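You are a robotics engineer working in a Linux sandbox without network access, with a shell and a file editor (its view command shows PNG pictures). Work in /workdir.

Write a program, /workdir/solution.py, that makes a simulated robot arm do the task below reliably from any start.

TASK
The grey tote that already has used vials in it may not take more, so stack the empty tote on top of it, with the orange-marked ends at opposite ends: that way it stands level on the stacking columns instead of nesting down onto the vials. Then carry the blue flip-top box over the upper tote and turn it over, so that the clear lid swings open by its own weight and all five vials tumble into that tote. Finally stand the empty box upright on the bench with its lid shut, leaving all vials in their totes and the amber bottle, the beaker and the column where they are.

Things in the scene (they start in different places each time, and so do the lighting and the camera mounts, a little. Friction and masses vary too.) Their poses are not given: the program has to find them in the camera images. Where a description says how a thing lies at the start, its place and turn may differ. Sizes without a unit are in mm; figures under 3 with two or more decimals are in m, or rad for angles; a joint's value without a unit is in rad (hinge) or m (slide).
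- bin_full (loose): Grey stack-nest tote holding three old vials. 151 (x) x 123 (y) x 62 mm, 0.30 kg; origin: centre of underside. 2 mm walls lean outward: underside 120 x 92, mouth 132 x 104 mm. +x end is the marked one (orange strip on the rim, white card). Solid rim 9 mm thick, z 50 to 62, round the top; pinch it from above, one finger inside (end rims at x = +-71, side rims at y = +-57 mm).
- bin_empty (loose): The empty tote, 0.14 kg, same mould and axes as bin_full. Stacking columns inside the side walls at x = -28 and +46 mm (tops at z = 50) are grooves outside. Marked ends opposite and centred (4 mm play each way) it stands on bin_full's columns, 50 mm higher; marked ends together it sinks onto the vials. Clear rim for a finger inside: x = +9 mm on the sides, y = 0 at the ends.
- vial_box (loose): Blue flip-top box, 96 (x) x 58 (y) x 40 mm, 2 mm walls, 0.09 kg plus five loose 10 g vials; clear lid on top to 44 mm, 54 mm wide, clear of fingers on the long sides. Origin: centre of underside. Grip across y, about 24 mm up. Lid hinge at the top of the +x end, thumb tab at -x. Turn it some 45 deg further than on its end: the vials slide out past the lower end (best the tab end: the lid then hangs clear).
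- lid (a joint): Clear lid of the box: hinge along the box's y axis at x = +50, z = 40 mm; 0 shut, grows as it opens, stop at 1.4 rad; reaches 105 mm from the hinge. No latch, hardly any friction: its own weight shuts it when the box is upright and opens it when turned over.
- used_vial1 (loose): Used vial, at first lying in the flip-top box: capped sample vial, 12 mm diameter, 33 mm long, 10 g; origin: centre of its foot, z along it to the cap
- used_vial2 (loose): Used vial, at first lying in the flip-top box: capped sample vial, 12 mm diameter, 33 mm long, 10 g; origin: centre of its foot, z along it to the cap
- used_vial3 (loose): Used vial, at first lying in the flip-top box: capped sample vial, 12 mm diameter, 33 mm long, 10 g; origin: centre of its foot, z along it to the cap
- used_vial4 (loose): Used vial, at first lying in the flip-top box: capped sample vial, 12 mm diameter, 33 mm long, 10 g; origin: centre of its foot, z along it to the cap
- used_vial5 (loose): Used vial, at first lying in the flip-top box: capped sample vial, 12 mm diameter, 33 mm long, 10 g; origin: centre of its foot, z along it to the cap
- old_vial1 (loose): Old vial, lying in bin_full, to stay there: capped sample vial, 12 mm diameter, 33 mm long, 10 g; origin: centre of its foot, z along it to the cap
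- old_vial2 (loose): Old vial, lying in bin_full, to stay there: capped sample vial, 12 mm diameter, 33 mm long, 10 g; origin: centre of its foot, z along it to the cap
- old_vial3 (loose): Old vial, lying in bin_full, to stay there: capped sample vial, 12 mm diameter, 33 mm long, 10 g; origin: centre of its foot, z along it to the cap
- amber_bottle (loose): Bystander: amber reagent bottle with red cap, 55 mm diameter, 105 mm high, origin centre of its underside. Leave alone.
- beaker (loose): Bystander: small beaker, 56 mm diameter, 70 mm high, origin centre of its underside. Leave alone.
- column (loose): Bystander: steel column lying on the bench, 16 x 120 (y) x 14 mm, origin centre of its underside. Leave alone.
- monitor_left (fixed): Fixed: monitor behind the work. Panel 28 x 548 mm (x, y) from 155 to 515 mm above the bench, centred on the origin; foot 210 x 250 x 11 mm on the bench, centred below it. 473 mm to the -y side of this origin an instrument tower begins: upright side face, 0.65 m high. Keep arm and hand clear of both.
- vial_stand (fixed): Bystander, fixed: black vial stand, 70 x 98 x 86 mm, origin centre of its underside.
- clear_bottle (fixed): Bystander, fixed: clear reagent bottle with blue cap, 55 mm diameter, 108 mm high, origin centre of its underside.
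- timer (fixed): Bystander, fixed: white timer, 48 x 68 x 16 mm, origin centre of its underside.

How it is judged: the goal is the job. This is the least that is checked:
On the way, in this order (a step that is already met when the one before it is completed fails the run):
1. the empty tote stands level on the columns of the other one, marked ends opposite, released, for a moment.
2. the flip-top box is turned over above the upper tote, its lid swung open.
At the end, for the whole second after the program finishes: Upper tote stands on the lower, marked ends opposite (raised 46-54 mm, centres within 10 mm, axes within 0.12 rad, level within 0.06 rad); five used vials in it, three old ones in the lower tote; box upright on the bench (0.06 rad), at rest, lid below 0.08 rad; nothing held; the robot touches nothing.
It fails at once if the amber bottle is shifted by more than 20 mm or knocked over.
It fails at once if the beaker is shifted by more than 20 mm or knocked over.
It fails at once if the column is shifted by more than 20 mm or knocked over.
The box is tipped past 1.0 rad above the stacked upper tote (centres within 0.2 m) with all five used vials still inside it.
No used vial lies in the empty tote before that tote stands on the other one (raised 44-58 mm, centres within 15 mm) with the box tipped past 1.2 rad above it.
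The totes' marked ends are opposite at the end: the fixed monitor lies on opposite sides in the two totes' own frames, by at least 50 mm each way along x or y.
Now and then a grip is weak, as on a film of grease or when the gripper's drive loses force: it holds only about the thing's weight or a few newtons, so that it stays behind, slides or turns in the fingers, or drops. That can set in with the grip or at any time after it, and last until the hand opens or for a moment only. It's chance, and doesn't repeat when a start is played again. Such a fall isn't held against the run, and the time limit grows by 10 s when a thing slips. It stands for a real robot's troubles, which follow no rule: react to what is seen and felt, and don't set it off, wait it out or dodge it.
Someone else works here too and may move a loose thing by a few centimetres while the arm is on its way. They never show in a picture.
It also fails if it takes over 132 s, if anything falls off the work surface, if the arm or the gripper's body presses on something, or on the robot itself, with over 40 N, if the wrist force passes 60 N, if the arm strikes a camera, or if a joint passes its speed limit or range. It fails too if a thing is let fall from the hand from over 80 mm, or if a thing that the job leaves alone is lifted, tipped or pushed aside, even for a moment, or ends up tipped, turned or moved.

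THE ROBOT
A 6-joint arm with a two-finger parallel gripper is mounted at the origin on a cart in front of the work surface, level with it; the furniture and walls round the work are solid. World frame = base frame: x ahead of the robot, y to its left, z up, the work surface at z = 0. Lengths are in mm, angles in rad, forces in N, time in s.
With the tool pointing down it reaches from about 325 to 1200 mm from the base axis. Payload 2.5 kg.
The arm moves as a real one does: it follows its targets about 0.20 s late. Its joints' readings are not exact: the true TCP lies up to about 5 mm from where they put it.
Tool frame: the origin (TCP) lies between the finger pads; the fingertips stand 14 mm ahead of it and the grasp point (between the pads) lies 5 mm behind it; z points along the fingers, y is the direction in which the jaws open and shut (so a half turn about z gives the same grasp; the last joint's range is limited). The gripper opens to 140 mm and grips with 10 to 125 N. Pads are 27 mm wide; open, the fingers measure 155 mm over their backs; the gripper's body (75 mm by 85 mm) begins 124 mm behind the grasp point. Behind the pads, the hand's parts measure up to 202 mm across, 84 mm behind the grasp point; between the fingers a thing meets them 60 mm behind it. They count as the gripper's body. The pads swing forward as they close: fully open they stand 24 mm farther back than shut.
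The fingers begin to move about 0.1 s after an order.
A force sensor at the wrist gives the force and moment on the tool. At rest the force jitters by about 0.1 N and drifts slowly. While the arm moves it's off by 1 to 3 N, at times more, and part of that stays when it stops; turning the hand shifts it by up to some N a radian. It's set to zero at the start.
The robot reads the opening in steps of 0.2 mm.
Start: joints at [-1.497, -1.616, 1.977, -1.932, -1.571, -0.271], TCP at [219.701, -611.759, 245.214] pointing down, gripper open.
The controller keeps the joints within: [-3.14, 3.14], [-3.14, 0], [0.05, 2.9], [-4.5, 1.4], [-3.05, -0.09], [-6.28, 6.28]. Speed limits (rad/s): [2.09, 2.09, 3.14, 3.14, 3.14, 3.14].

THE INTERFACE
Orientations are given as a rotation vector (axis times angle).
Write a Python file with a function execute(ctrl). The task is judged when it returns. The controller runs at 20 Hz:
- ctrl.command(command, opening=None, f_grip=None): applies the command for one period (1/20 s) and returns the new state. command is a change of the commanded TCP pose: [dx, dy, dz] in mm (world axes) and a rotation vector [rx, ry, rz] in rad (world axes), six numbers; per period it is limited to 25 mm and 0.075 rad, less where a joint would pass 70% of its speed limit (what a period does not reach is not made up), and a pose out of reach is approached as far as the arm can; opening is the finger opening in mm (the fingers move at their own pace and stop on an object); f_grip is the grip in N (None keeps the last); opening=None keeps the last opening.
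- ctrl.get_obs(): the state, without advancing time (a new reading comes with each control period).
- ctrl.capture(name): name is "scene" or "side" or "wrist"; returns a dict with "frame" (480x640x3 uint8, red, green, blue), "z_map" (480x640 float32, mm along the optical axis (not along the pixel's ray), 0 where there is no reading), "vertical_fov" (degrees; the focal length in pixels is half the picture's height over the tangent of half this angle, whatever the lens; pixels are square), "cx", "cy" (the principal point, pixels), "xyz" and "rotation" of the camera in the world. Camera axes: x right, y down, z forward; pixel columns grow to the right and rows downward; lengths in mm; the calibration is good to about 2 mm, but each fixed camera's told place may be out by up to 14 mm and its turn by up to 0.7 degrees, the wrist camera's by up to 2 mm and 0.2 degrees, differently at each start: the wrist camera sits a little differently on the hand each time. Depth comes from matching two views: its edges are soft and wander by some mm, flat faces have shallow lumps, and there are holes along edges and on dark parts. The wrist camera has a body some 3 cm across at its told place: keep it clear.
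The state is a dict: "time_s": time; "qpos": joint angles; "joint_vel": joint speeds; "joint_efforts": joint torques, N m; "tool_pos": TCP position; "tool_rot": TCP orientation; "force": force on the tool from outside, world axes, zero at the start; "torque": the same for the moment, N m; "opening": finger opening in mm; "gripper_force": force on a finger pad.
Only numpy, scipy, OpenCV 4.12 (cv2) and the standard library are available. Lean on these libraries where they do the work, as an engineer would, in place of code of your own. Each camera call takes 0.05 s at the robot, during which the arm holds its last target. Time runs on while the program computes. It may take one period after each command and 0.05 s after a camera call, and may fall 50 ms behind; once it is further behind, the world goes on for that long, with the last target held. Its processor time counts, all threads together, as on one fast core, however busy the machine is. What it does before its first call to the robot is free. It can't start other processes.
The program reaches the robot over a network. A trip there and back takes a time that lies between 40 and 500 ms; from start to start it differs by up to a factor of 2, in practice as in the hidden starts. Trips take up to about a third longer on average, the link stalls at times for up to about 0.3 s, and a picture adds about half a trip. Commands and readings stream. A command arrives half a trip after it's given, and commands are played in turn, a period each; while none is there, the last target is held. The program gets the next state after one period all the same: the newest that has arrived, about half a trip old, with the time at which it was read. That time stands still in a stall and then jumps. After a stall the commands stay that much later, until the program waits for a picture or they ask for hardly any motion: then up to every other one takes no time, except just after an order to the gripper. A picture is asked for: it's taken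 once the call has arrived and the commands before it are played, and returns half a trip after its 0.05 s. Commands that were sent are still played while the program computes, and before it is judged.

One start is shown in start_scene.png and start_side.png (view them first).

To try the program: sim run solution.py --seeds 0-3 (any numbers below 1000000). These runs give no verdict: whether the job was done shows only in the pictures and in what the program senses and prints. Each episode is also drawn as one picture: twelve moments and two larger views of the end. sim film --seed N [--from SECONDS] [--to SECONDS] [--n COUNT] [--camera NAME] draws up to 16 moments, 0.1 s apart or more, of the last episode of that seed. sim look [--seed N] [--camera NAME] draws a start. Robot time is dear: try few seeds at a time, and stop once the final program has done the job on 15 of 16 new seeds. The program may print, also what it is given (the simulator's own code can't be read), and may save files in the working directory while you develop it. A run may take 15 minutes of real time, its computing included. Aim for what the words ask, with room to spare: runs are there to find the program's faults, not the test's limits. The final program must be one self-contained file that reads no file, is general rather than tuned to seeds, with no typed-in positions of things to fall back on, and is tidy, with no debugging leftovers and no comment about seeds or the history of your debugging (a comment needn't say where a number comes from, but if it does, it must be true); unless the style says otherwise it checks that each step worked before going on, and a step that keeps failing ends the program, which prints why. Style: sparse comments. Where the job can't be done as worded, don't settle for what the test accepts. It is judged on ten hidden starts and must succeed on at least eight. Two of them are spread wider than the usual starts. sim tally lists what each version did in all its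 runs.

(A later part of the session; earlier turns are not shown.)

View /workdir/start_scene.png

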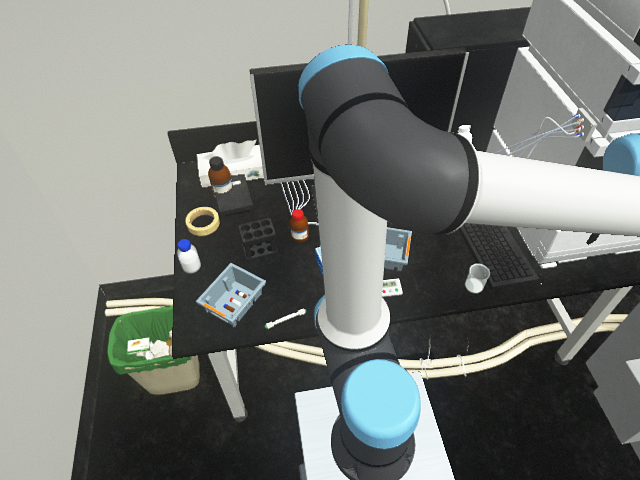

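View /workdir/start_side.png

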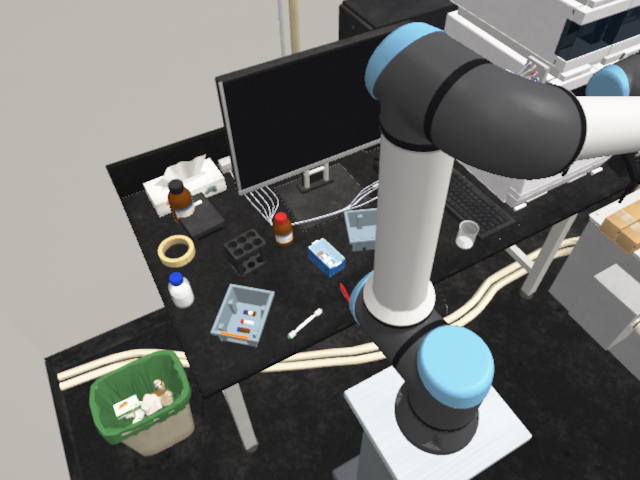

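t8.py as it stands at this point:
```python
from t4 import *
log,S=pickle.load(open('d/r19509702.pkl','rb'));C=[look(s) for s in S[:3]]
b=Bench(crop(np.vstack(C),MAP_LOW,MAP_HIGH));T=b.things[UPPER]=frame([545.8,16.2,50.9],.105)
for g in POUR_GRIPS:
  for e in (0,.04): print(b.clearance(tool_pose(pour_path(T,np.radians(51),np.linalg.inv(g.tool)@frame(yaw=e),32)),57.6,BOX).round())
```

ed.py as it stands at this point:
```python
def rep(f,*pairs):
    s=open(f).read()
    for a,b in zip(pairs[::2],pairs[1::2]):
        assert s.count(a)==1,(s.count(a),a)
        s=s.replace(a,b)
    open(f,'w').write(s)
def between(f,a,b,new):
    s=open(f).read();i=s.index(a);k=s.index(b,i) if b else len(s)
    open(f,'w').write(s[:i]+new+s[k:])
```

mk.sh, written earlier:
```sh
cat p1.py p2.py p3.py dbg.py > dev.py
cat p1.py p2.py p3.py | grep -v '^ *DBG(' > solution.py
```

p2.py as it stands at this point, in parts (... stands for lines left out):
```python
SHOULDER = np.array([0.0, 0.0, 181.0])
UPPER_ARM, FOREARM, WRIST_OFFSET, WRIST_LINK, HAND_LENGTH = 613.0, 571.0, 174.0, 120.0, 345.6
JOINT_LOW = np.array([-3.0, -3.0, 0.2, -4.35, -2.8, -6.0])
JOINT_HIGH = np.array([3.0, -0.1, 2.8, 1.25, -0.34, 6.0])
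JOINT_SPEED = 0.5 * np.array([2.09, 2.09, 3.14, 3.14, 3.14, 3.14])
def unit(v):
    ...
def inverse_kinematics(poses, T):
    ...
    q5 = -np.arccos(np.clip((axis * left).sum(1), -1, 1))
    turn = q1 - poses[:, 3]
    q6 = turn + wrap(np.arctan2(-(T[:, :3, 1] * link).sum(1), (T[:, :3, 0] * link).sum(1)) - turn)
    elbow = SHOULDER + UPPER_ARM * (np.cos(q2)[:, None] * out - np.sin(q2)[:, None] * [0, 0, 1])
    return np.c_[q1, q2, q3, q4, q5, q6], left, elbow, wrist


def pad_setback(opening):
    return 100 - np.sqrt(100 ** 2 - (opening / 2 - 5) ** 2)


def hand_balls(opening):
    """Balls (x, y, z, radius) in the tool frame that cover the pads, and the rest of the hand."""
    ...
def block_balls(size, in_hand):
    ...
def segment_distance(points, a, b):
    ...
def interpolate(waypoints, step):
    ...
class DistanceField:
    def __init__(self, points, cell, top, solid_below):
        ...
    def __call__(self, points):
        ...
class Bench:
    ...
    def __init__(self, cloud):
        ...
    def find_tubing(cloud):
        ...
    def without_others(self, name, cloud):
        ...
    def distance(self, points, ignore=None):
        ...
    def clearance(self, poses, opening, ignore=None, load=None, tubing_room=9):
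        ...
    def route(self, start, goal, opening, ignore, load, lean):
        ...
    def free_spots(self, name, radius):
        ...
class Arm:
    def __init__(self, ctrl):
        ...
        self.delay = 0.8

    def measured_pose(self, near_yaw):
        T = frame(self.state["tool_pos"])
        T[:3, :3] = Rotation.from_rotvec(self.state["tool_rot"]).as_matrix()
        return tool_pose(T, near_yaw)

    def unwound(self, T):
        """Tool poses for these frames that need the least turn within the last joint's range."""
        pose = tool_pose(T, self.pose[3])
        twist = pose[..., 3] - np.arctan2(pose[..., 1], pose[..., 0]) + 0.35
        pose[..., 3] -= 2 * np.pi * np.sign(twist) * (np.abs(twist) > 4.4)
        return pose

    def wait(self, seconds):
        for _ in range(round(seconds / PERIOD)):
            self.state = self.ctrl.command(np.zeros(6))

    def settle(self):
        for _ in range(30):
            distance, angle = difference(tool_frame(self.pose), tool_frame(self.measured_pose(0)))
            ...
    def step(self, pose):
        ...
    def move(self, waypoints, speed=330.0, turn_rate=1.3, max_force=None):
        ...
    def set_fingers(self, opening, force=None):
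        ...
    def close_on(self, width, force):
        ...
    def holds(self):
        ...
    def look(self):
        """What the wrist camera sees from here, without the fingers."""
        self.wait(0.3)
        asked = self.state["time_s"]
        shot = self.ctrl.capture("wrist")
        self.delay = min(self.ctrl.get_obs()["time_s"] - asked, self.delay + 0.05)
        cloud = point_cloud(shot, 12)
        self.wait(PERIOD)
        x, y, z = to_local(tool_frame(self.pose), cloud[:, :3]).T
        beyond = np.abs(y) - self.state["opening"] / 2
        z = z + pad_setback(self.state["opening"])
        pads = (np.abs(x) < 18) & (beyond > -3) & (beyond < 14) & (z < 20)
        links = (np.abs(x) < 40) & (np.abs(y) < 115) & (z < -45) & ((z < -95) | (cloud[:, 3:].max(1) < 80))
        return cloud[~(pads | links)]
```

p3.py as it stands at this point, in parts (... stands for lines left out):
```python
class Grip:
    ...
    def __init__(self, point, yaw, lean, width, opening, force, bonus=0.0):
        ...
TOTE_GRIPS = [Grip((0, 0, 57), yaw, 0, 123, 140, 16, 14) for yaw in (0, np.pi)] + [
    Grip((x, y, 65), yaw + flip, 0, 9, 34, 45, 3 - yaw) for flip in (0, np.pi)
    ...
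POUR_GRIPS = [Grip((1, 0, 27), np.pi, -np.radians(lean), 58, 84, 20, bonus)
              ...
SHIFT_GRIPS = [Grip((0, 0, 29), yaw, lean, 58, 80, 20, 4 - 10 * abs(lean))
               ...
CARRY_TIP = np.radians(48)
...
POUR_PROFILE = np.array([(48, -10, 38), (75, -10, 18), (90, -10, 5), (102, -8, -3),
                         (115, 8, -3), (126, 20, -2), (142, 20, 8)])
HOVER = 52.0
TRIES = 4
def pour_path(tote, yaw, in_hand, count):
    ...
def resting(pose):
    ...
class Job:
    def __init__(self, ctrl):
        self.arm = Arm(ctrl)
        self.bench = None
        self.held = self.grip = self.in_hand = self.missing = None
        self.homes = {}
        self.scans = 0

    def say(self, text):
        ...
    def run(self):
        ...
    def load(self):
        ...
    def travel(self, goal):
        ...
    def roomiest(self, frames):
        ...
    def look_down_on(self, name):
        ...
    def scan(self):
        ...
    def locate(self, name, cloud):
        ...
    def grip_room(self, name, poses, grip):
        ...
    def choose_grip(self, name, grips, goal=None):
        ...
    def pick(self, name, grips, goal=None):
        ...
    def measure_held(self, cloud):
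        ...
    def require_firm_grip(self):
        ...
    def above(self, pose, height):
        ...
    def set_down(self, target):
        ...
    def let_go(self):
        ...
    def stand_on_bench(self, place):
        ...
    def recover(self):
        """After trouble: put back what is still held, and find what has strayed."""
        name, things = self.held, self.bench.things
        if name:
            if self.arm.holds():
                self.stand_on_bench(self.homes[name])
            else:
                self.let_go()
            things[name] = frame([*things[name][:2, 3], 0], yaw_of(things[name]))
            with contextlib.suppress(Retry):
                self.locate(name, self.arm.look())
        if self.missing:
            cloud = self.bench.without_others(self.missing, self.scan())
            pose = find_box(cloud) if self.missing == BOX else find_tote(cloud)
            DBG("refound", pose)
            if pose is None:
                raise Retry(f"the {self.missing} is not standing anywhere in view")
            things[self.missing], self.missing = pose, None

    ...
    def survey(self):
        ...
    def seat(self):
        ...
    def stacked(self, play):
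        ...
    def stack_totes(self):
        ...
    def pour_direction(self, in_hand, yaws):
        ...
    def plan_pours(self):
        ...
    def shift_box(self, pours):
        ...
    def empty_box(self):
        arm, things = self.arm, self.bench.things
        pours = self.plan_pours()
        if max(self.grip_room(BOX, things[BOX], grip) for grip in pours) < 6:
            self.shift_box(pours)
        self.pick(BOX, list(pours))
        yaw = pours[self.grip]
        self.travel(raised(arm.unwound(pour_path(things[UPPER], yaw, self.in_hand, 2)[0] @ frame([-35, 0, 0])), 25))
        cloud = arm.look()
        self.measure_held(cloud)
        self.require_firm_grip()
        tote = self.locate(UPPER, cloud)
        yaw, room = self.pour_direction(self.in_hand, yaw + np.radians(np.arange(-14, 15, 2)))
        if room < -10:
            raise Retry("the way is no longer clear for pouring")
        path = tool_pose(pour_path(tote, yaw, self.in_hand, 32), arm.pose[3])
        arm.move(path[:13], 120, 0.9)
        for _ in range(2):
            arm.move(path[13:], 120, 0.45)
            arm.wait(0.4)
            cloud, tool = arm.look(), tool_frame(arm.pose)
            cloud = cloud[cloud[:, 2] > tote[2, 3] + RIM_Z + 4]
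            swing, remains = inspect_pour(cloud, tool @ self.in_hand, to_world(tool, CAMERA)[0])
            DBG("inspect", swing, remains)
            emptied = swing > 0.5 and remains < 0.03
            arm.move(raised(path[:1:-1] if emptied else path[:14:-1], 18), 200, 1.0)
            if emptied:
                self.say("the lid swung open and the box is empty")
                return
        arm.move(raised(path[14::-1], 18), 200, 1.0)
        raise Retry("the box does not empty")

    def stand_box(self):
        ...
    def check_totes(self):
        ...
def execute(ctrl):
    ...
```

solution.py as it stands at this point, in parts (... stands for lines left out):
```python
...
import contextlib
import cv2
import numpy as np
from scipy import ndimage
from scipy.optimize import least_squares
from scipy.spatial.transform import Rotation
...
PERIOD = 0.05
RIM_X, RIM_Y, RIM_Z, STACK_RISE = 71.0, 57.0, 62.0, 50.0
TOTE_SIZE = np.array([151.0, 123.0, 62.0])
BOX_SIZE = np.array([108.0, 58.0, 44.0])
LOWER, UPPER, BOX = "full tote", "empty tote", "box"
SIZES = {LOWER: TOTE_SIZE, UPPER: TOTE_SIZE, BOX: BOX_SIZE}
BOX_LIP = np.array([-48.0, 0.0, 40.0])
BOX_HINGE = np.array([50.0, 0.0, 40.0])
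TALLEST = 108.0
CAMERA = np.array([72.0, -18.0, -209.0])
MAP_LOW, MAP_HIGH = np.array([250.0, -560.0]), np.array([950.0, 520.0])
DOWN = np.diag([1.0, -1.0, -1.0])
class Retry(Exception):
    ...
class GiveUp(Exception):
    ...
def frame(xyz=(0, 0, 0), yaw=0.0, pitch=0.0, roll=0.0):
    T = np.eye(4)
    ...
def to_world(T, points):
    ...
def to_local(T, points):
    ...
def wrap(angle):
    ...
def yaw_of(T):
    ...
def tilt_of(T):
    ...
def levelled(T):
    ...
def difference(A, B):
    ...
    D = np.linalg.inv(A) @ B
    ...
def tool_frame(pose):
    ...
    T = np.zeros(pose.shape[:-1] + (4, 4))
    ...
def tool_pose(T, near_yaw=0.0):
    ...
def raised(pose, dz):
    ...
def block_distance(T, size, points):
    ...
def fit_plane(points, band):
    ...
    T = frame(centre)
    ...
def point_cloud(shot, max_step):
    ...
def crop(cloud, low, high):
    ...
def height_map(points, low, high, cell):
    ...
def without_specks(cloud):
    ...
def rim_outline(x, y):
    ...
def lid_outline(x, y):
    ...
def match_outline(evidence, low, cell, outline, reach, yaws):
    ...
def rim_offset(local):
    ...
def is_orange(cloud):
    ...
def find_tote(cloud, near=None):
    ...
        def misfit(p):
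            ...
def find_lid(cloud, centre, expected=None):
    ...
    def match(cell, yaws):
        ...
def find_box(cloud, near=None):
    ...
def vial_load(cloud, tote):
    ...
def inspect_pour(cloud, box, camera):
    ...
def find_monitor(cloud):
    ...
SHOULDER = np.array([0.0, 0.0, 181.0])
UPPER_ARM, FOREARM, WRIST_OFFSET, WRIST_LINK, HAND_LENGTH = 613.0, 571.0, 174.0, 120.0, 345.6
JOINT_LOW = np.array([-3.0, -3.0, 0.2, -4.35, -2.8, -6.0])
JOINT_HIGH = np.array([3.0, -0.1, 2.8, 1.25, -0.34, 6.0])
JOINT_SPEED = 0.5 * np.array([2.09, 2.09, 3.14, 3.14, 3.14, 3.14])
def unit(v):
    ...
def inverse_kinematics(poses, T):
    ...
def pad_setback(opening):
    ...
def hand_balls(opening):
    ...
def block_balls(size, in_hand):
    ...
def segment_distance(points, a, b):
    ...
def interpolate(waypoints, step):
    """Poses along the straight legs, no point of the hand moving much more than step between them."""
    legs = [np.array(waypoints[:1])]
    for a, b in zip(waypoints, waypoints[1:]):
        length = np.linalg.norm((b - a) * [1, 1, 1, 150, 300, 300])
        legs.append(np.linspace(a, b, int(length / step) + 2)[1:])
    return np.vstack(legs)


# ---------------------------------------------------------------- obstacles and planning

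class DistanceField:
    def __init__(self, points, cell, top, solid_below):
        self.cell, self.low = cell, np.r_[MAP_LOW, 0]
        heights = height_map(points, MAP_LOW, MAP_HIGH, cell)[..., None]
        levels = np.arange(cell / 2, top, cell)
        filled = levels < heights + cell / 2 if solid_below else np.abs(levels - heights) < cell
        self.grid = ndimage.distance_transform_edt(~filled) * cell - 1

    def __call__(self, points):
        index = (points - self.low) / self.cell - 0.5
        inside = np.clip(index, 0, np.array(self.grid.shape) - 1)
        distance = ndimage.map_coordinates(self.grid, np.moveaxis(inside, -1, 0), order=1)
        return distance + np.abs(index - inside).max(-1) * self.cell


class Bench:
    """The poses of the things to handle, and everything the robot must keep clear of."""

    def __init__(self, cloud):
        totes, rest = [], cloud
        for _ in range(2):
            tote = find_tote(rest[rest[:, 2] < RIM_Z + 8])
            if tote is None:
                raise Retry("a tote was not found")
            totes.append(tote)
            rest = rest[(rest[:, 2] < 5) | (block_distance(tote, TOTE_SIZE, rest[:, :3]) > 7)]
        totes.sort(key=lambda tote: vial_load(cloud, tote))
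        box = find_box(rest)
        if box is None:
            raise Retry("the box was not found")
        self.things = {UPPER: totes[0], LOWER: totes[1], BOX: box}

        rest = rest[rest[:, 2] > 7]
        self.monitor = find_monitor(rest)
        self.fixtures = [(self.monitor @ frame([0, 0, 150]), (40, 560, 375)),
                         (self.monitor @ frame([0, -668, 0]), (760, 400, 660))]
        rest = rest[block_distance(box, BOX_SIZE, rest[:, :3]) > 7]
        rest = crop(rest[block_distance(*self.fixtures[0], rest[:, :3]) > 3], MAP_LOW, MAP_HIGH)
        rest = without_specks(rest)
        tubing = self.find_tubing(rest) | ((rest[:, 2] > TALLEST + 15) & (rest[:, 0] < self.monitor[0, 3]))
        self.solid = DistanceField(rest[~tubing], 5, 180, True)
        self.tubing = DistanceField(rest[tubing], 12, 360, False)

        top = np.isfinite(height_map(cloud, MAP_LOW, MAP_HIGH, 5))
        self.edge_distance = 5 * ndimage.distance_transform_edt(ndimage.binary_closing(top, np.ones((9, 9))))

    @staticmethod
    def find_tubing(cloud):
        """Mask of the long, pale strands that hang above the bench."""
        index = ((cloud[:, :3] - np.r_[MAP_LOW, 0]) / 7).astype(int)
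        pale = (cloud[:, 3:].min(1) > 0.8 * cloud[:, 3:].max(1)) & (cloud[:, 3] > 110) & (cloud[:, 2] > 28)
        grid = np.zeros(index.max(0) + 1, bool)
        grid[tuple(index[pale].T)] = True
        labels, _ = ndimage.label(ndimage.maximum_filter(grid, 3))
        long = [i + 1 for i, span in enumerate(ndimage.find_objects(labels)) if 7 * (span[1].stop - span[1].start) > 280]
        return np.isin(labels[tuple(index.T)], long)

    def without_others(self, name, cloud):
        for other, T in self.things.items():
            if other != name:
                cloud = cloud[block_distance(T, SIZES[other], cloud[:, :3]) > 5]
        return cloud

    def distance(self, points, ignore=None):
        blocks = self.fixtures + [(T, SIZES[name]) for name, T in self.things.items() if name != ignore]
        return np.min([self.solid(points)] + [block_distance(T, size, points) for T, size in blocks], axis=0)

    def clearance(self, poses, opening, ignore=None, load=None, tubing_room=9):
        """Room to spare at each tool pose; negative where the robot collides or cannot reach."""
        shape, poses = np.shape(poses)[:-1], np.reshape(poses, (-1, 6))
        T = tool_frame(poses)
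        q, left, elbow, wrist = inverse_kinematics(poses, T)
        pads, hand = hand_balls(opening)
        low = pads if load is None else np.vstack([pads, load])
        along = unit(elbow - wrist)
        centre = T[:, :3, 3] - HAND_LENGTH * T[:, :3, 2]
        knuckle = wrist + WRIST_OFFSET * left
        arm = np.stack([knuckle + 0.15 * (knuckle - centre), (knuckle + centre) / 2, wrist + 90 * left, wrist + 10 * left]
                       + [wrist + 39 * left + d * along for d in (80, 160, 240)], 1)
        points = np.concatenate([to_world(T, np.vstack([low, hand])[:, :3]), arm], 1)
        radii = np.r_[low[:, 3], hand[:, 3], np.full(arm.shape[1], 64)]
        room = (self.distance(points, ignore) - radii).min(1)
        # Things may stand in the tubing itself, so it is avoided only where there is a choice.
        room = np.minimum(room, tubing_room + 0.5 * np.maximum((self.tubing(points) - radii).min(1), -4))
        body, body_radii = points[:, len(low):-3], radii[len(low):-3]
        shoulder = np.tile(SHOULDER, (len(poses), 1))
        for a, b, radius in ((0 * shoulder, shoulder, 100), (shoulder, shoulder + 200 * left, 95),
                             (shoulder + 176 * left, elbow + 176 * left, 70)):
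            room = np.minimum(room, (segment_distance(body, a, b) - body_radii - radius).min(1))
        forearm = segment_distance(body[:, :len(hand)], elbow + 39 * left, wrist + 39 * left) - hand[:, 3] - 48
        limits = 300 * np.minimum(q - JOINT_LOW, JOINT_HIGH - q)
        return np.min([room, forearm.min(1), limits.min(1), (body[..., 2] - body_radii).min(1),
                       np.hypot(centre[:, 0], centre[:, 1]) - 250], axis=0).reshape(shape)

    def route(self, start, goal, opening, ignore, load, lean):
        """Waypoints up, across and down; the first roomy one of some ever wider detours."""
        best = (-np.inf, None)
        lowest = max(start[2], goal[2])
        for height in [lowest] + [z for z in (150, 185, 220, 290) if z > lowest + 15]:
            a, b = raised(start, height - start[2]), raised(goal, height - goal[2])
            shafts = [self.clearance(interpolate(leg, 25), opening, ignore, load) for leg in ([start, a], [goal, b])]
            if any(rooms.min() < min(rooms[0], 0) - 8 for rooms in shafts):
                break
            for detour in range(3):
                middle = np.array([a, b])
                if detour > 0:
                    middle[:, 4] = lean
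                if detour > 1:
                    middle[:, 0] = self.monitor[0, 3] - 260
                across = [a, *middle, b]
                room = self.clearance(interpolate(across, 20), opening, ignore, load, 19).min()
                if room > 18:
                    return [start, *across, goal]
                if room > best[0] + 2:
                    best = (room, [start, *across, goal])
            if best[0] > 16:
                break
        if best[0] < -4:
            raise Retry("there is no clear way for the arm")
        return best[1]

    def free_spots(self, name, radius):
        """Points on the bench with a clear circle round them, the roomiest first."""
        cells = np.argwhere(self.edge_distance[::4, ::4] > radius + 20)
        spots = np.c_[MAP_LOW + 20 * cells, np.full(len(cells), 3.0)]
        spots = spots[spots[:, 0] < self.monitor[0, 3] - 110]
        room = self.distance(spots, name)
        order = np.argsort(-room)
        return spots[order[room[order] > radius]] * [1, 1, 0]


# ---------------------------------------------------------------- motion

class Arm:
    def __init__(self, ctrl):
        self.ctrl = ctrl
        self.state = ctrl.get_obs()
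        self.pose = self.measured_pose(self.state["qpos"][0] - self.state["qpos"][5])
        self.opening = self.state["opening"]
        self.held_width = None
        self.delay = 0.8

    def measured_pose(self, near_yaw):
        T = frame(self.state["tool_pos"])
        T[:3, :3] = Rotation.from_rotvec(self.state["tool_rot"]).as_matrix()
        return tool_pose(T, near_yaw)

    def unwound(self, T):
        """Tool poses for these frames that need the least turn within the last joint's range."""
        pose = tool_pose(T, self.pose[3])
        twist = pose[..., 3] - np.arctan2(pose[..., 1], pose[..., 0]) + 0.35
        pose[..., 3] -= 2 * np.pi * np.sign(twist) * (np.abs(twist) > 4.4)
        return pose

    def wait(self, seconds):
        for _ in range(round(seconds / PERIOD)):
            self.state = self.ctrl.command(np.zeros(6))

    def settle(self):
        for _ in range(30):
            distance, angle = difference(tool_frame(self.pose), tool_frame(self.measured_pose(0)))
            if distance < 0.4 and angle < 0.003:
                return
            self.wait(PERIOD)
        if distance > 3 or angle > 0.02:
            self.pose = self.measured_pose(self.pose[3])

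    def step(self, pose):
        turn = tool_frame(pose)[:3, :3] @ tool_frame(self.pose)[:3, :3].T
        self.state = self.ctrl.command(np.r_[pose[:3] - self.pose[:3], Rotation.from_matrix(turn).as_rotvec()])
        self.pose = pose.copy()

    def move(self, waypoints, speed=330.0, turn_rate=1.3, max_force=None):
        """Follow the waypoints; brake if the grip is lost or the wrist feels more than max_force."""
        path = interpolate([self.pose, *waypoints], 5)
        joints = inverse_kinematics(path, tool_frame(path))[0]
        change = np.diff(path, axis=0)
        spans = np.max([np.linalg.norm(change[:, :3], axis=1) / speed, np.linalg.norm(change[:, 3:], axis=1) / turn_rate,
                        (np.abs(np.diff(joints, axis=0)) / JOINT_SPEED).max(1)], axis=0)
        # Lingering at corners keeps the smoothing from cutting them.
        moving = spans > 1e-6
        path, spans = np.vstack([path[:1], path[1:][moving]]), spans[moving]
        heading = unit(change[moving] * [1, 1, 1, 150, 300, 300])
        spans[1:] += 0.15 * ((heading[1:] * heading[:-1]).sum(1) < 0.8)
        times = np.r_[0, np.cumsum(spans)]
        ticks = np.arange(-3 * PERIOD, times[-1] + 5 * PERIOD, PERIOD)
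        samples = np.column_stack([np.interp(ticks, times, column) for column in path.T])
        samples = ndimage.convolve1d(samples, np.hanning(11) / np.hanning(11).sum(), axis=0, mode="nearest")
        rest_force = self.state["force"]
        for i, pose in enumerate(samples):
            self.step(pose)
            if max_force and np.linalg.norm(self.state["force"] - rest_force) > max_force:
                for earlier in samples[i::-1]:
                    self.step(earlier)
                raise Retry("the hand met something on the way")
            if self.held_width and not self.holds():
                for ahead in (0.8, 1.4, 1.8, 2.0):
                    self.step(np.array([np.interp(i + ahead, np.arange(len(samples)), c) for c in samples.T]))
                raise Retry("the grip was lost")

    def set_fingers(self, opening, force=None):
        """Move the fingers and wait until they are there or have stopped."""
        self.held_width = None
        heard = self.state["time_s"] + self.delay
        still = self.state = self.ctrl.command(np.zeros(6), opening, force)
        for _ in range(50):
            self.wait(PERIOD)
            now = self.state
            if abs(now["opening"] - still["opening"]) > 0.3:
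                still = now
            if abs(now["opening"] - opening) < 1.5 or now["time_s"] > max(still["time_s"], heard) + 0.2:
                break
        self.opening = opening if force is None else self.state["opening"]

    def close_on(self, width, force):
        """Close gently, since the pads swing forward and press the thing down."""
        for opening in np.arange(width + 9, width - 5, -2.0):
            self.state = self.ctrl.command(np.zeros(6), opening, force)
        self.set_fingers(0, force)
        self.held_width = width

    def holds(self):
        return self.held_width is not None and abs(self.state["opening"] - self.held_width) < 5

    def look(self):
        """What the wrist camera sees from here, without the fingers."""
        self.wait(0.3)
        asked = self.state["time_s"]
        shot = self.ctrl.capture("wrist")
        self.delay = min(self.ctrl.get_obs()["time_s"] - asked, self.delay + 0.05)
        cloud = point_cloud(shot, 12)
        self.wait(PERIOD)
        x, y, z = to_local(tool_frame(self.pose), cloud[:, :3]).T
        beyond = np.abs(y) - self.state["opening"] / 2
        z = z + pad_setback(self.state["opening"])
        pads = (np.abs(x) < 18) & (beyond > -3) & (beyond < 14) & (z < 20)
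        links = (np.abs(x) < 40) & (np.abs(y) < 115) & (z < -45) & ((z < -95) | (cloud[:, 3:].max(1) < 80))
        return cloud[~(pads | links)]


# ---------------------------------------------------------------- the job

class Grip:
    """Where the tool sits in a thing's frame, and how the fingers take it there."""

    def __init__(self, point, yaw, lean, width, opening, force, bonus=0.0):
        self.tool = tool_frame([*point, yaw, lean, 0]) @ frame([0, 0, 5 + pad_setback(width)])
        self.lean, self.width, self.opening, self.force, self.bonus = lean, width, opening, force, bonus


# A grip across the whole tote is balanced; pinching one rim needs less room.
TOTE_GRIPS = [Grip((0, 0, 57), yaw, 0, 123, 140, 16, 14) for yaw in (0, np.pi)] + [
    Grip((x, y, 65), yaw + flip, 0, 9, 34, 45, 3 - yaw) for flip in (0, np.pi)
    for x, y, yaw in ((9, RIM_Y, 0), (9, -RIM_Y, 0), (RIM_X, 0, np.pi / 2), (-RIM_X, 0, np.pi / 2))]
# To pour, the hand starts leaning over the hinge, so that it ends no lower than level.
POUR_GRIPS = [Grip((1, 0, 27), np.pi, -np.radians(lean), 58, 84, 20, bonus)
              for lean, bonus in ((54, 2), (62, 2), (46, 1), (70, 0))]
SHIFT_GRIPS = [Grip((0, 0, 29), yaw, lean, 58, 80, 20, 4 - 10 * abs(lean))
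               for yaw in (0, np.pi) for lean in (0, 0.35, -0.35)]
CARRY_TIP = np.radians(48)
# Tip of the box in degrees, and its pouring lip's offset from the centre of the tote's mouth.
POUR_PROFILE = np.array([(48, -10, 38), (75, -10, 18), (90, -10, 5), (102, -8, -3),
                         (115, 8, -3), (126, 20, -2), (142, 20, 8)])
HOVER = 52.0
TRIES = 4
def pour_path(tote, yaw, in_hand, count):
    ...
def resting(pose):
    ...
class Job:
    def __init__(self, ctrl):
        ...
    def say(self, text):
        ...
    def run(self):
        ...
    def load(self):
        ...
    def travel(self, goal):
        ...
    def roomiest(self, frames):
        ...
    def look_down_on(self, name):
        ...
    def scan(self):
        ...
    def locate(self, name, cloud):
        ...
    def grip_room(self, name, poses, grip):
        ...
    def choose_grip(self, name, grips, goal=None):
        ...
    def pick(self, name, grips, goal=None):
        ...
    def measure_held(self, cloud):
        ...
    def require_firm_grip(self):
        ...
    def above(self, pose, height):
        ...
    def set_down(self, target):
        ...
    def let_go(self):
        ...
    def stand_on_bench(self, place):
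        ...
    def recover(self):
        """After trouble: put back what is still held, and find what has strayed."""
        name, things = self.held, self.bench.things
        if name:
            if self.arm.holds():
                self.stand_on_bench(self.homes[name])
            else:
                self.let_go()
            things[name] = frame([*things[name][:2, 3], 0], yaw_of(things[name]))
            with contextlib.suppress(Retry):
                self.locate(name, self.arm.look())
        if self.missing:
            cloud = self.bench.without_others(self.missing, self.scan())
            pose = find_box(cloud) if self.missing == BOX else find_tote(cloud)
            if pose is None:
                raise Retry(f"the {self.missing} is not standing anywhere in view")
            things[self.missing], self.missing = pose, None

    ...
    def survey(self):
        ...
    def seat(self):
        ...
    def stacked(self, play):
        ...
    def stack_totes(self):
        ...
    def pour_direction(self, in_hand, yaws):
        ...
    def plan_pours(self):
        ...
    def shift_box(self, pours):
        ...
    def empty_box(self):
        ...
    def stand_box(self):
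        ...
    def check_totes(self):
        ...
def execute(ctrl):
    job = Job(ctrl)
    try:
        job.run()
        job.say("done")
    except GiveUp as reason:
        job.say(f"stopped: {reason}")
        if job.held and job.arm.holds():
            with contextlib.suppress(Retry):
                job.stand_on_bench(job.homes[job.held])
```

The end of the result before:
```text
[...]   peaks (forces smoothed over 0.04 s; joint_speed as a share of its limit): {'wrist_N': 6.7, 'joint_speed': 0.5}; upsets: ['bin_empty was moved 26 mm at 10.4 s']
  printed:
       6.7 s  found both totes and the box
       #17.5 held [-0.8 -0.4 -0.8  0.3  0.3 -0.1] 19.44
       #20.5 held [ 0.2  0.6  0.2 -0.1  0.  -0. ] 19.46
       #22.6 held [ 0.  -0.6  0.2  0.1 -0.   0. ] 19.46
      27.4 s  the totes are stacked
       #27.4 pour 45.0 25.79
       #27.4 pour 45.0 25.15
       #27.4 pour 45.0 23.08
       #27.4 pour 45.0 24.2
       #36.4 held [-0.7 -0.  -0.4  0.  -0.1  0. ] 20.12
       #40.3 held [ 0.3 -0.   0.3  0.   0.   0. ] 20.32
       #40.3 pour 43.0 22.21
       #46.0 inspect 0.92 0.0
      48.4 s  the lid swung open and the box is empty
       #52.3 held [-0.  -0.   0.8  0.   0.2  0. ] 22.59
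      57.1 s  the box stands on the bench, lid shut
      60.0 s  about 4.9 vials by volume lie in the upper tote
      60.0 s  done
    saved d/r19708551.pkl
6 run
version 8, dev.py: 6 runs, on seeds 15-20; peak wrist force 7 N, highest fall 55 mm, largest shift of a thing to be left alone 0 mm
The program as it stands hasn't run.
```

```bash
cd /workdir; cat >> t8.py <<'E'
q=[o['qpos'] for o,a in log if 51.5<o['time_s']<52.4][-1];print('q at pour start',q)
p=tool_pose(pour_path(T,np.radians(51),np.linalg.inv(POUR_GRIPS[0].tool),8),q[0]-q[5]);print(inverse_kinematics(p,tool_frame(p))[0][:,5])
E
python3 t8.py | tail -2; python3 - <<'E'
from ed import *
between('p2.py','    def unwound','    def wait','''    def unwound(self, T):
        """Tool poses for these frames that need the least turn and leave the last joint some range."""
        poses = tool_pose(T, self.pose[3]).reshape(-1, 6)
        twist = last_joint(poses)
        limit = np.where(np.abs(poses[:, 3] - self.pose[3]) < 0.5, 5.6, 4.5)
        poses[:, 3] += 2 * np.pi * np.sign(twist) * (np.abs(twist) > limit)
        return poses.reshape(T.shape[:-2] + (6,))

''')
rep('p2.py','def pad_setback','''def last_joint(poses):
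    return inverse_kinematics(poses, tool_frame(poses))[0][:, 5]


def pad_setback''','self.wait(0.3)','self.wait(0.4)')
rep('p3.py','''        self.travel(raised(arm.unwound(pour_path(things[UPPER], yaw, self.in_hand, 2)[0] @ frame([-35, 0, 0])), 25))
''','''        views = tool_pose(pour_path(things[UPPER], yaw, self.in_hand, 8) @ frame([-35, 0, 0]), arm.pose[3])
        twist = max(last_joint(views), key=abs)
        if abs(twist) > 5.5:
            views[:, 3] += 2 * np.pi * np.sign(twist)
        self.travel(raised(views[0], 25))
''','''        self.scans = 0
''','''        self.scans = 0
        self.emptied = False
''','''        pours = self.plan_pours()
        if max''','''        if self.emptied:
            return
        pours = self.plan_pours()
        if max''','            emptied = swing','            self.emptied = swing','if emptied else','if self.emptied else','            if emptied:','            if self.emptied:',
'''        name, things = self.held, self.bench.things
''','''        if self.bench is None:
            return
        name, things = self.held, self.bench.things
''')
E
sh mk.sh; cat dev.py - > inj.py <<'E'

_cmd=Rec.command
def command(s,*a):
    o=s.c.get_obs();st=s.__dict__.setdefault('st',{'tote':0,'box':0,'n':0})
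    if st['n']:
        st['n']-=1
        if not st['n']: return _cmd(s,a[0],0,None)
    elif o['gripper_force']>5 and len(a)==1:
        k='tote' if o['opening']>100 else 'box'
        if not st[k] and o['tool_pos'][2]>(58 if k=='tote' else 46):
            st[k]=1;st['n']=5;print('INJECT',k);return _cmd(s,a[0],o['opening']+6,None)
    return _cmd(s,*a)
def command(s,*a,_slow=command):
    return _slow(s,*a)
Rec.command=command
_travel=Job.travel
def travel(self,goal):
    st=self.arm.ctrl.st
    if self.held and not st['tote' if self.held==UPPER else 'box']:
        self.arm.move([self.arm.pose+[0,0,20,0,0,0],self.arm.pose+[0,-10,35,.8 if self.held==UPPER else 0,0 if self.held==UPPER else .5,0]],40,.5);self.arm.move([raised(self.arm.pose,3)],3)
    _travel(self,goal)
Job.travel=travel
E
sim run inj.py --seeds 20-21 > o.txt; grep -v -E " rim | lid 0|rooms|drawn|closed|down|stand |pour " o.txt
```

```text
q at pour start [-0.1 -1.6  2.1 -1.9 -1.7 -4.1]
[-4.2 -4.4 -4.5 -4.7 -5.  -5.3 -5.7 -6.2]
seed 20: ran (86.53 s, 1.99 s of it while the program computed)
  peaks (forces smoothed over 0.04 s; joint_speed as a share of its limit): {'wrist_N': 6.65, 'joint_speed': 0.5}; upsets: ['bin_empty was moved 26 mm at 10.5 s']
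  printed:
       7.0 s  found both totes and the box
       #11.9 locate empty tote [ 429.6 -237.9    0.4  156.4    0.2   -0.1] [28.02, 0.0]
       #13.7 locate empty tote [ 429.  -237.8    0.6  156.4    0.2   -0.1] [0.63, 0.0]
       #17.9 held [-0.5 -0.4 -0.7  0.1  0.3 -0.1] 19.44
    INJECT tote
      19.4 s  stack_totes: the grip was lost
       #22.5 locate empty tote [ 413.9 -223.1    0.5  157.8    0.2   -0.1] [23.95, 0.28]
       #24.5 locate empty tote [ 413.8 -222.8    0.6  157.8    0.2   -0.1] [0.29, 0.0]
       #28.8 held [-0.7 -0.3 -0.8  0.3  0.3 -0.1] 19.44
       #31.8 held [ 0.1  0.4  0.1 -0.1  0.   0. ] 19.46
       #31.8 locate full tote [500.7  42.5   1.1  16.6  -0.5  -0. ] [3.35, 0.02]
       #34.0 held [-0.  -0.4  0.1  0.1 -0.   0. ] 19.46
       #38.9 locate empty tote [ 500.9   42.5   50.7 -163.4    0.2   -0. ] [2.97, 0.0]
      38.9 s  the totes are stacked
       #43.5 locate box [427.3 169.8  -0.9 143.   -0.1  -0.3] [4.78, 0.02]
       #47.9 held [ 0.3 -0.  -0.3  0.  -0.1  0. ] 20.12
    INJECT box
      49.6 s  empty_box: the grip was lost
      49.8 s  empty_box: the grip was lost
       #52.6 locate box [424.  171.7   0.1 149.    0.1  -0.4] [4.74, 0.1]
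       #55.7 locate box [422.2 172.2  -1.  149.   -0.1  -0.4] [2.22, 0.0]
       #60.2 held [ 0.1 -0.  -0.4  0.  -0.1  0. ] 20.08
       #64.4 held [ 0.  -0.   0.2  0.   0.   0. ] 20.21
       #64.4 locate empty tote [ 503.    43.6   49.4 -163.4    0.5    0. ] [2.68, 0.0]
       #70.2 inspect 0.93 0.0
      72.6 s  the lid swung open and the box is empty
       #76.7 held [-0.1 -0.   0.9  0.   0.1  0. ] 23.03
       #81.7 locate box [422.5 173.1  -1.1 149.   -0.   -0.2] [2.99, 0.0]
      81.7 s  the box stands on the bench, lid shut
       #84.8 locate empty tote [ 501.    42.4   51.1 -163.4    0.3   -0.1] [2.82, 0.0]
      84.8 s  about 4.9 vials by volume lie in the upper tote
      84.8 s  done
    saved d/r19907685.pkl
seed 21: ran (98.42 s, 2.08 s of it while the program computed)
  peaks (forces smoothed over 0.04 s; joint_speed as a share of its limit): {'wrist_N': 5.97, 'joint_speed': 0.49}
  printed:
       6.7 s  found both totes and the box
       #10.6 locate empty tote [ 522.1   69.3    0.9 -147.5    0.2    0.1] [1.44, 0.02]
       #14.9 held [ 1.3  0.2 -0.8  0.2  0.   0. ] 19.55
    INJECT tote
      16.3 s  stack_totes: the grip was lost
      17.5 s  stack_totes: the grip was lost
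       #20.3 locate empty tote [ 504.8   64.7    1.  -146.8    0.2    0.1] [16.54, 0.19]
       #22.2 locate empty tote [ 504.2   64.6    1.  -146.8    0.2    0.1] [0.6, 0.0]
       #26.5 held [ 1.3  0.3 -0.9  0.2  0.   0.1] 19.55
       #31.1 held [-0.1  0.3  0.1 -0.1  0.1 -0. ] 19.57
       #31.1 locate full tote [ 508.2 -213.3    1.6 -156.7    0.2    0.4] [1.57, 0.01]
       #33.2 held [-0.2 -0.2  0.1  0.1 -0.   0. ] 19.57
       #37.7 locate empty tote [ 508.6 -213.4   51.    23.1   -0.4   -0.3] [3.09, 0.01]
      37.7 s  the totes are stacked
       #41.9 locate box [ 414.6  297.8    0.6 -151.     0.4    0. ] [1.46, 0.0]
       #46.1 held [ 0.4 -0.  -0.6  0.   0.4  0. ] 20.19
       #46.1 staging [490. 120.   0.  45.   0.   0.]
    INJECT box
      47.7 s  empty_box: the grip was lost
       #50.2 locate box [ 411.8  298.6   -0.  -155.     0.5   -0.1] [10.56, 0.07]
       #52.4 locate box [ 410.7  298.1    0.6 -154.     0.4    0.1] [1.36, 0.02]
       #56.6 held [ 0.3  0.  -0.6  0.   0.4  0. ] 20.21
       #56.6 staging [490. 120.   0.  45.   0.   0.]
       #60.8 held [-0.3  0.   0.1  0.   0.   0. ] 20.21
      64.4 s  turned the box for the pouring grip
       #67.1 locate box [490.8 122.1  -1.6  44.   -0.3  -0.1] [5.47, 0.02]
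       #71.2 held [-0.5 -0.  -0.5  0.  -0.3  0. ] 20.11
       #75.8 held [ 0.2 -0.   0.2  0.   0.   0. ] 20.31
       #75.8 locate empty tote [ 508.5 -213.4   50.6   23.1   -0.3   -0.1] [0.45, 0.0]
       #81.5 inspect 0.91 0.0
      83.8 s  the lid swung open and the box is empty
       #88.4 held [-0.1 -0.   0.4  0.   0.4  0. ] 21.48
       #93.0 locate box [491.3 121.3  -1.5  44.   -0.4  -0.1] [2.95, 0.01]
      93.0 s  the box stands on the bench, lid shut
       #96.8 locate empty tote [ 508.3 -213.7   51.1   23.2   -0.3   -0.2] [0.64, 0.0]
      96.8 s  about 5.0 vials by volume lie in the upper tote
      96.8 s  done
    saved d/r19925034.pkl
2 run
```

```bash
cd /workdir; python3 - <<'E'
from ed import *
rep('p2.py','''    def look(self):''','''    def feel_for_thing(self):
        """Whether anything is still between the closed fingers, at whatever width."""
        self.wait(0.7)
        self.opening = self.state["opening"]
        self.held_width = self.opening if self.opening > 4 else None
        return self.holds()

    def look(self):''')
rep('p3.py','            if self.arm.holds():','            if self.arm.feel_for_thing():','job.arm.holds()','job.arm.feel_for_thing()',
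'so that it ends no lower than level','so that it ends about level')
E
sh mk.sh; grep -n -i -E "dbg|seed|pickle|open\(" solution.py; wc -l solution.py; awk 'length>120{print FILENAME":"FNR": "length}' solution.py; sed -n 425,600p solution.py
```

```text
1006 solution.py
solution.py:439: 121
solution.py:462: 122
solution.py:563: 121
        self.solid = DistanceField(rest[~tubing], 5, 180, True)
        self.tubing = DistanceField(rest[tubing], 12, 360, False)

        top = np.isfinite(height_map(cloud, MAP_LOW, MAP_HIGH, 5))
        self.edge_distance = 5 * ndimage.distance_transform_edt(ndimage.binary_closing(top, np.ones((9, 9))))

    @staticmethod
    def find_tubing(cloud):
        """Mask of the long, pale strands that hang above the bench."""
        index = ((cloud[:, :3] - np.r_[MAP_LOW, 0]) / 7).astype(int)
        pale = (cloud[:, 3:].min(1) > 0.8 * cloud[:, 3:].max(1)) & (cloud[:, 3] > 110) & (cloud[:, 2] > 28)
        grid = np.zeros(index.max(0) + 1, bool)
        grid[tuple(index[pale].T)] = True
        labels, _ = ndimage.label(ndimage.maximum_filter(grid, 3))
        long = [i + 1 for i, span in enumerate(ndimage.find_objects(labels)) if 7 * (span[1].stop - span[1].start) > 280]
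        return np.isin(labels[tuple(index.T)], long)

    def without_others(self, name, cloud):
        for other, T in self.things.items():
            if other != name:
                cloud = cloud[block_distance(T, SIZES[other], cloud[:, :3]) > 5]
        return cloud

    def distance(self, points, ignore=None):
        blocks = self.fixtures + [(T, SIZES[name]) for name, T in self.things.items() if name != ignore]
        return np.min([self.solid(points)] + [block_distance(T, size, points) for T, size in blocks], axis=0)

    def clearance(self, poses, opening, ignore=None, load=None, tubing_room=9):
        """Room to spare at each tool pose; negative where the robot collides or cannot reach."""
        shape, poses = np.shape(poses)[:-1], np.reshape(poses, (-1, 6))
        T = tool_frame(poses)
        q, left, elbow, wrist = inverse_kinematics(poses, T)
        pads, hand = hand_balls(opening)
        low = pads if load is None else np.vstack([pads, load])
        along = unit(elbow - wrist)
        centre = T[:, :3, 3] - HAND_LENGTH * T[:, :3, 2]
        knuckle = wrist + WRIST_OFFSET * left
        arm = np.stack([knuckle + 0.15 * (knuckle - centre), (knuckle + centre) / 2, wrist + 90 * left, wrist + 10 * left]
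                       + [wrist + 39 * left + d * along for d in (80, 160, 240)], 1)
        points = np.concatenate([to_world(T, np.vstack([low, hand])[:, :3]), arm], 1)
        radii = np.r_[low[:, 3], hand[:, 3], np.full(arm.shape[1], 64)]
        room = (self.distance(points, ignore) - radii).min(1)
        # Things may stand in the tubing itself, so it is avoided only where there is a choice.
        room = np.minimum(room, tubing_room + 0.5 * np.maximum((self.tubing(points) - radii).min(1), -4))
        body, body_radii = points[:, len(low):-3], radii[len(low):-3]
        shoulder = np.tile(SHOULDER, (len(poses), 1))
        for a, b, radius in ((0 * shoulder, shoulder, 100), (shoulder, shoulder + 200 * left, 95),
                             (shoulder + 176 * left, elbow + 176 * left, 70)):
            room = np.minimum(room, (segment_distance(body, a, b) - body_radii - radius).min(1))
        forearm = segment_distance(body[:, :len(hand)], elbow + 39 * left, wrist + 39 * left) - hand[:, 3] - 48
        limits = 300 * np.minimum(q - JOINT_LOW, JOINT_HIGH - q)
        return np.min([room, forearm.min(1), limits.min(1), (body[..., 2] - body_radii).min(1),
                       np.hypot(centre[:, 0], centre[:, 1]) - 250], axis=0).reshape(shape)

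    def route(self, start, goal, opening, ignore, load, lean):
        """Waypoints up, across and down; the first roomy one of some ever wider detours."""
        best = (-np.inf, None)
        lowest = max(start[2], goal[2])
        for height in [lowest] + [z for z in (150, 185, 220, 290) if z > lowest + 15]:
            a, b = raised(start, height - start[2]), raised(goal, height - goal[2])
            shafts = [self.clearance(interpolate(leg, 25), opening, ignore, load) for leg in ([start, a], [goal, b])]
            if any(rooms.min() < min(rooms[0], 0) - 8 for rooms in shafts):
                break
            for detour in range(3):
                middle = np.array([a, b])
                if detour > 0:
                    middle[:, 4] = lean
                if detour > 1:
                    middle[:, 0] = self.monitor[0, 3] - 260
                across = [a, *middle, b]
                room = self.clearance(interpolate(across, 20), opening, ignore, load, 19).min()
                if room > 18:
                    return [start, *across, goal]
                if room > best[0] + 2:
                    best = (room, [start, *across, goal])
            if best[0] > 16:
                break
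        if best[0] < -4:
            raise Retry("there is no clear way for the arm")
        return best[1]

    def free_spots(self, name, radius):
        """Points on the bench with a clear circle round them, the roomiest first."""
        cells = np.argwhere(self.edge_distance[::4, ::4] > radius + 20)
        spots = np.c_[MAP_LOW + 20 * cells, np.full(len(cells), 3.0)]
        spots = spots[spots[:, 0] < self.monitor[0, 3] - 110]
        room = self.distance(spots, name)
        order = np.argsort(-room)
        return spots[order[room[order] > radius]] * [1, 1, 0]


# ---------------------------------------------------------------- motion

class Arm:
    def __init__(self, ctrl):
        self.ctrl = ctrl
        self.state = ctrl.get_obs()
        self.pose = self.measured_pose(self.state["qpos"][0] - self.state["qpos"][5])
        self.opening = self.state["opening"]
        self.held_width = None
        self.delay = 0.8

    def measured_pose(self, near_yaw):
        T = frame(self.state["tool_pos"])
        T[:3, :3] = Rotation.from_rotvec(self.state["tool_rot"]).as_matrix()
        return tool_pose(T, near_yaw)

    def unwound(self, T):
        """Tool poses for these frames that need the least turn and leave the last joint some range."""
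        poses = tool_pose(T, self.pose[3]).reshape(-1, 6)
        twist = last_joint(poses)
        limit = np.where(np.abs(poses[:, 3] - self.pose[3]) < 0.5, 5.6, 4.5)
        poses[:, 3] += 2 * np.pi * np.sign(twist) * (np.abs(twist) > limit)
        return poses.reshape(T.shape[:-2] + (6,))

    def wait(self, seconds):
        for _ in range(round(seconds / PERIOD)):
            self.state = self.ctrl.command(np.zeros(6))

    def settle(self):
        for _ in range(30):
            distance, angle = difference(tool_frame(self.pose), tool_frame(self.measured_pose(0)))
            if distance < 0.4 and angle < 0.003:
                return
            self.wait(PERIOD)
        if distance > 3 or angle > 0.02:
            self.pose = self.measured_pose(self.pose[3])

    def step(self, pose):
        turn = tool_frame(pose)[:3, :3] @ tool_frame(self.pose)[:3, :3].T
        self.state = self.ctrl.command(np.r_[pose[:3] - self.pose[:3], Rotation.from_matrix(turn).as_rotvec()])
        self.pose = pose.copy()

    def move(self, waypoints, speed=330.0, turn_rate=1.3, max_force=None):
        """Follow the waypoints; brake if the grip is lost or the wrist feels more than max_force."""
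        path = interpolate([self.pose, *waypoints], 5)
        joints = inverse_kinematics(path, tool_frame(path))[0]
        change = np.diff(path, axis=0)
        spans = np.max([np.linalg.norm(change[:, :3], axis=1) / speed, np.linalg.norm(change[:, 3:], axis=1) / turn_rate,
                        (np.abs(np.diff(joints, axis=0)) / JOINT_SPEED).max(1)], axis=0)
        # Lingering at corners keeps the smoothing from cutting them.
        moving = spans > 1e-6
        path, spans = np.vstack([path[:1], path[1:][moving]]), spans[moving]
        heading = unit(change[moving] * [1, 1, 1, 150, 300, 300])
        spans[1:] += 0.15 * ((heading[1:] * heading[:-1]).sum(1) < 0.8)
        times = np.r_[0, np.cumsum(spans)]
        ticks = np.arange(-3 * PERIOD, times[-1] + 5 * PERIOD, PERIOD)
        samples = np.column_stack([np.interp(ticks, times, column) for column in path.T])
        samples = ndimage.convolve1d(samples, np.hanning(11) / np.hanning(11).sum(), axis=0, mode="nearest")
        rest_force = self.state["force"]
        for i, pose in enumerate(samples):
            self.step(pose)
            if max_force and np.linalg.norm(self.state["force"] - rest_force) > max_force:
                for earlier in samples[i::-1]:
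                    self.step(earlier)
                raise Retry("the hand met something on the way")
            if self.held_width and not self.holds():
                for ahead in (0.8, 1.4, 1.8, 2.0):
                    self.step(np.array([np.interp(i + ahead, np.arange(len(samples)), c) for c in samples.T]))
                raise Retry("the grip was lost")

    def set_fingers(self, opening, force=None):
        """Move the fingers and wait until they are there or have stopped."""
        self.held_width = None
        heard = self.state["time_s"] + self.delay
        still = self.state = self.ctrl.command(np.zeros(6), opening, force)
        for _ in range(50):
            self.wait(PERIOD)
            now = self.state
            if abs(now["opening"] - still["opening"]) > 0.3:
                still = now
            if abs(now["opening"] - opening) < 1.5 or now["time_s"] > max(still["time_s"], heard) + 0.2:
                break
        self.opening = opening if force is None else self.state["opening"]

    def close_on(self, width, force):
```

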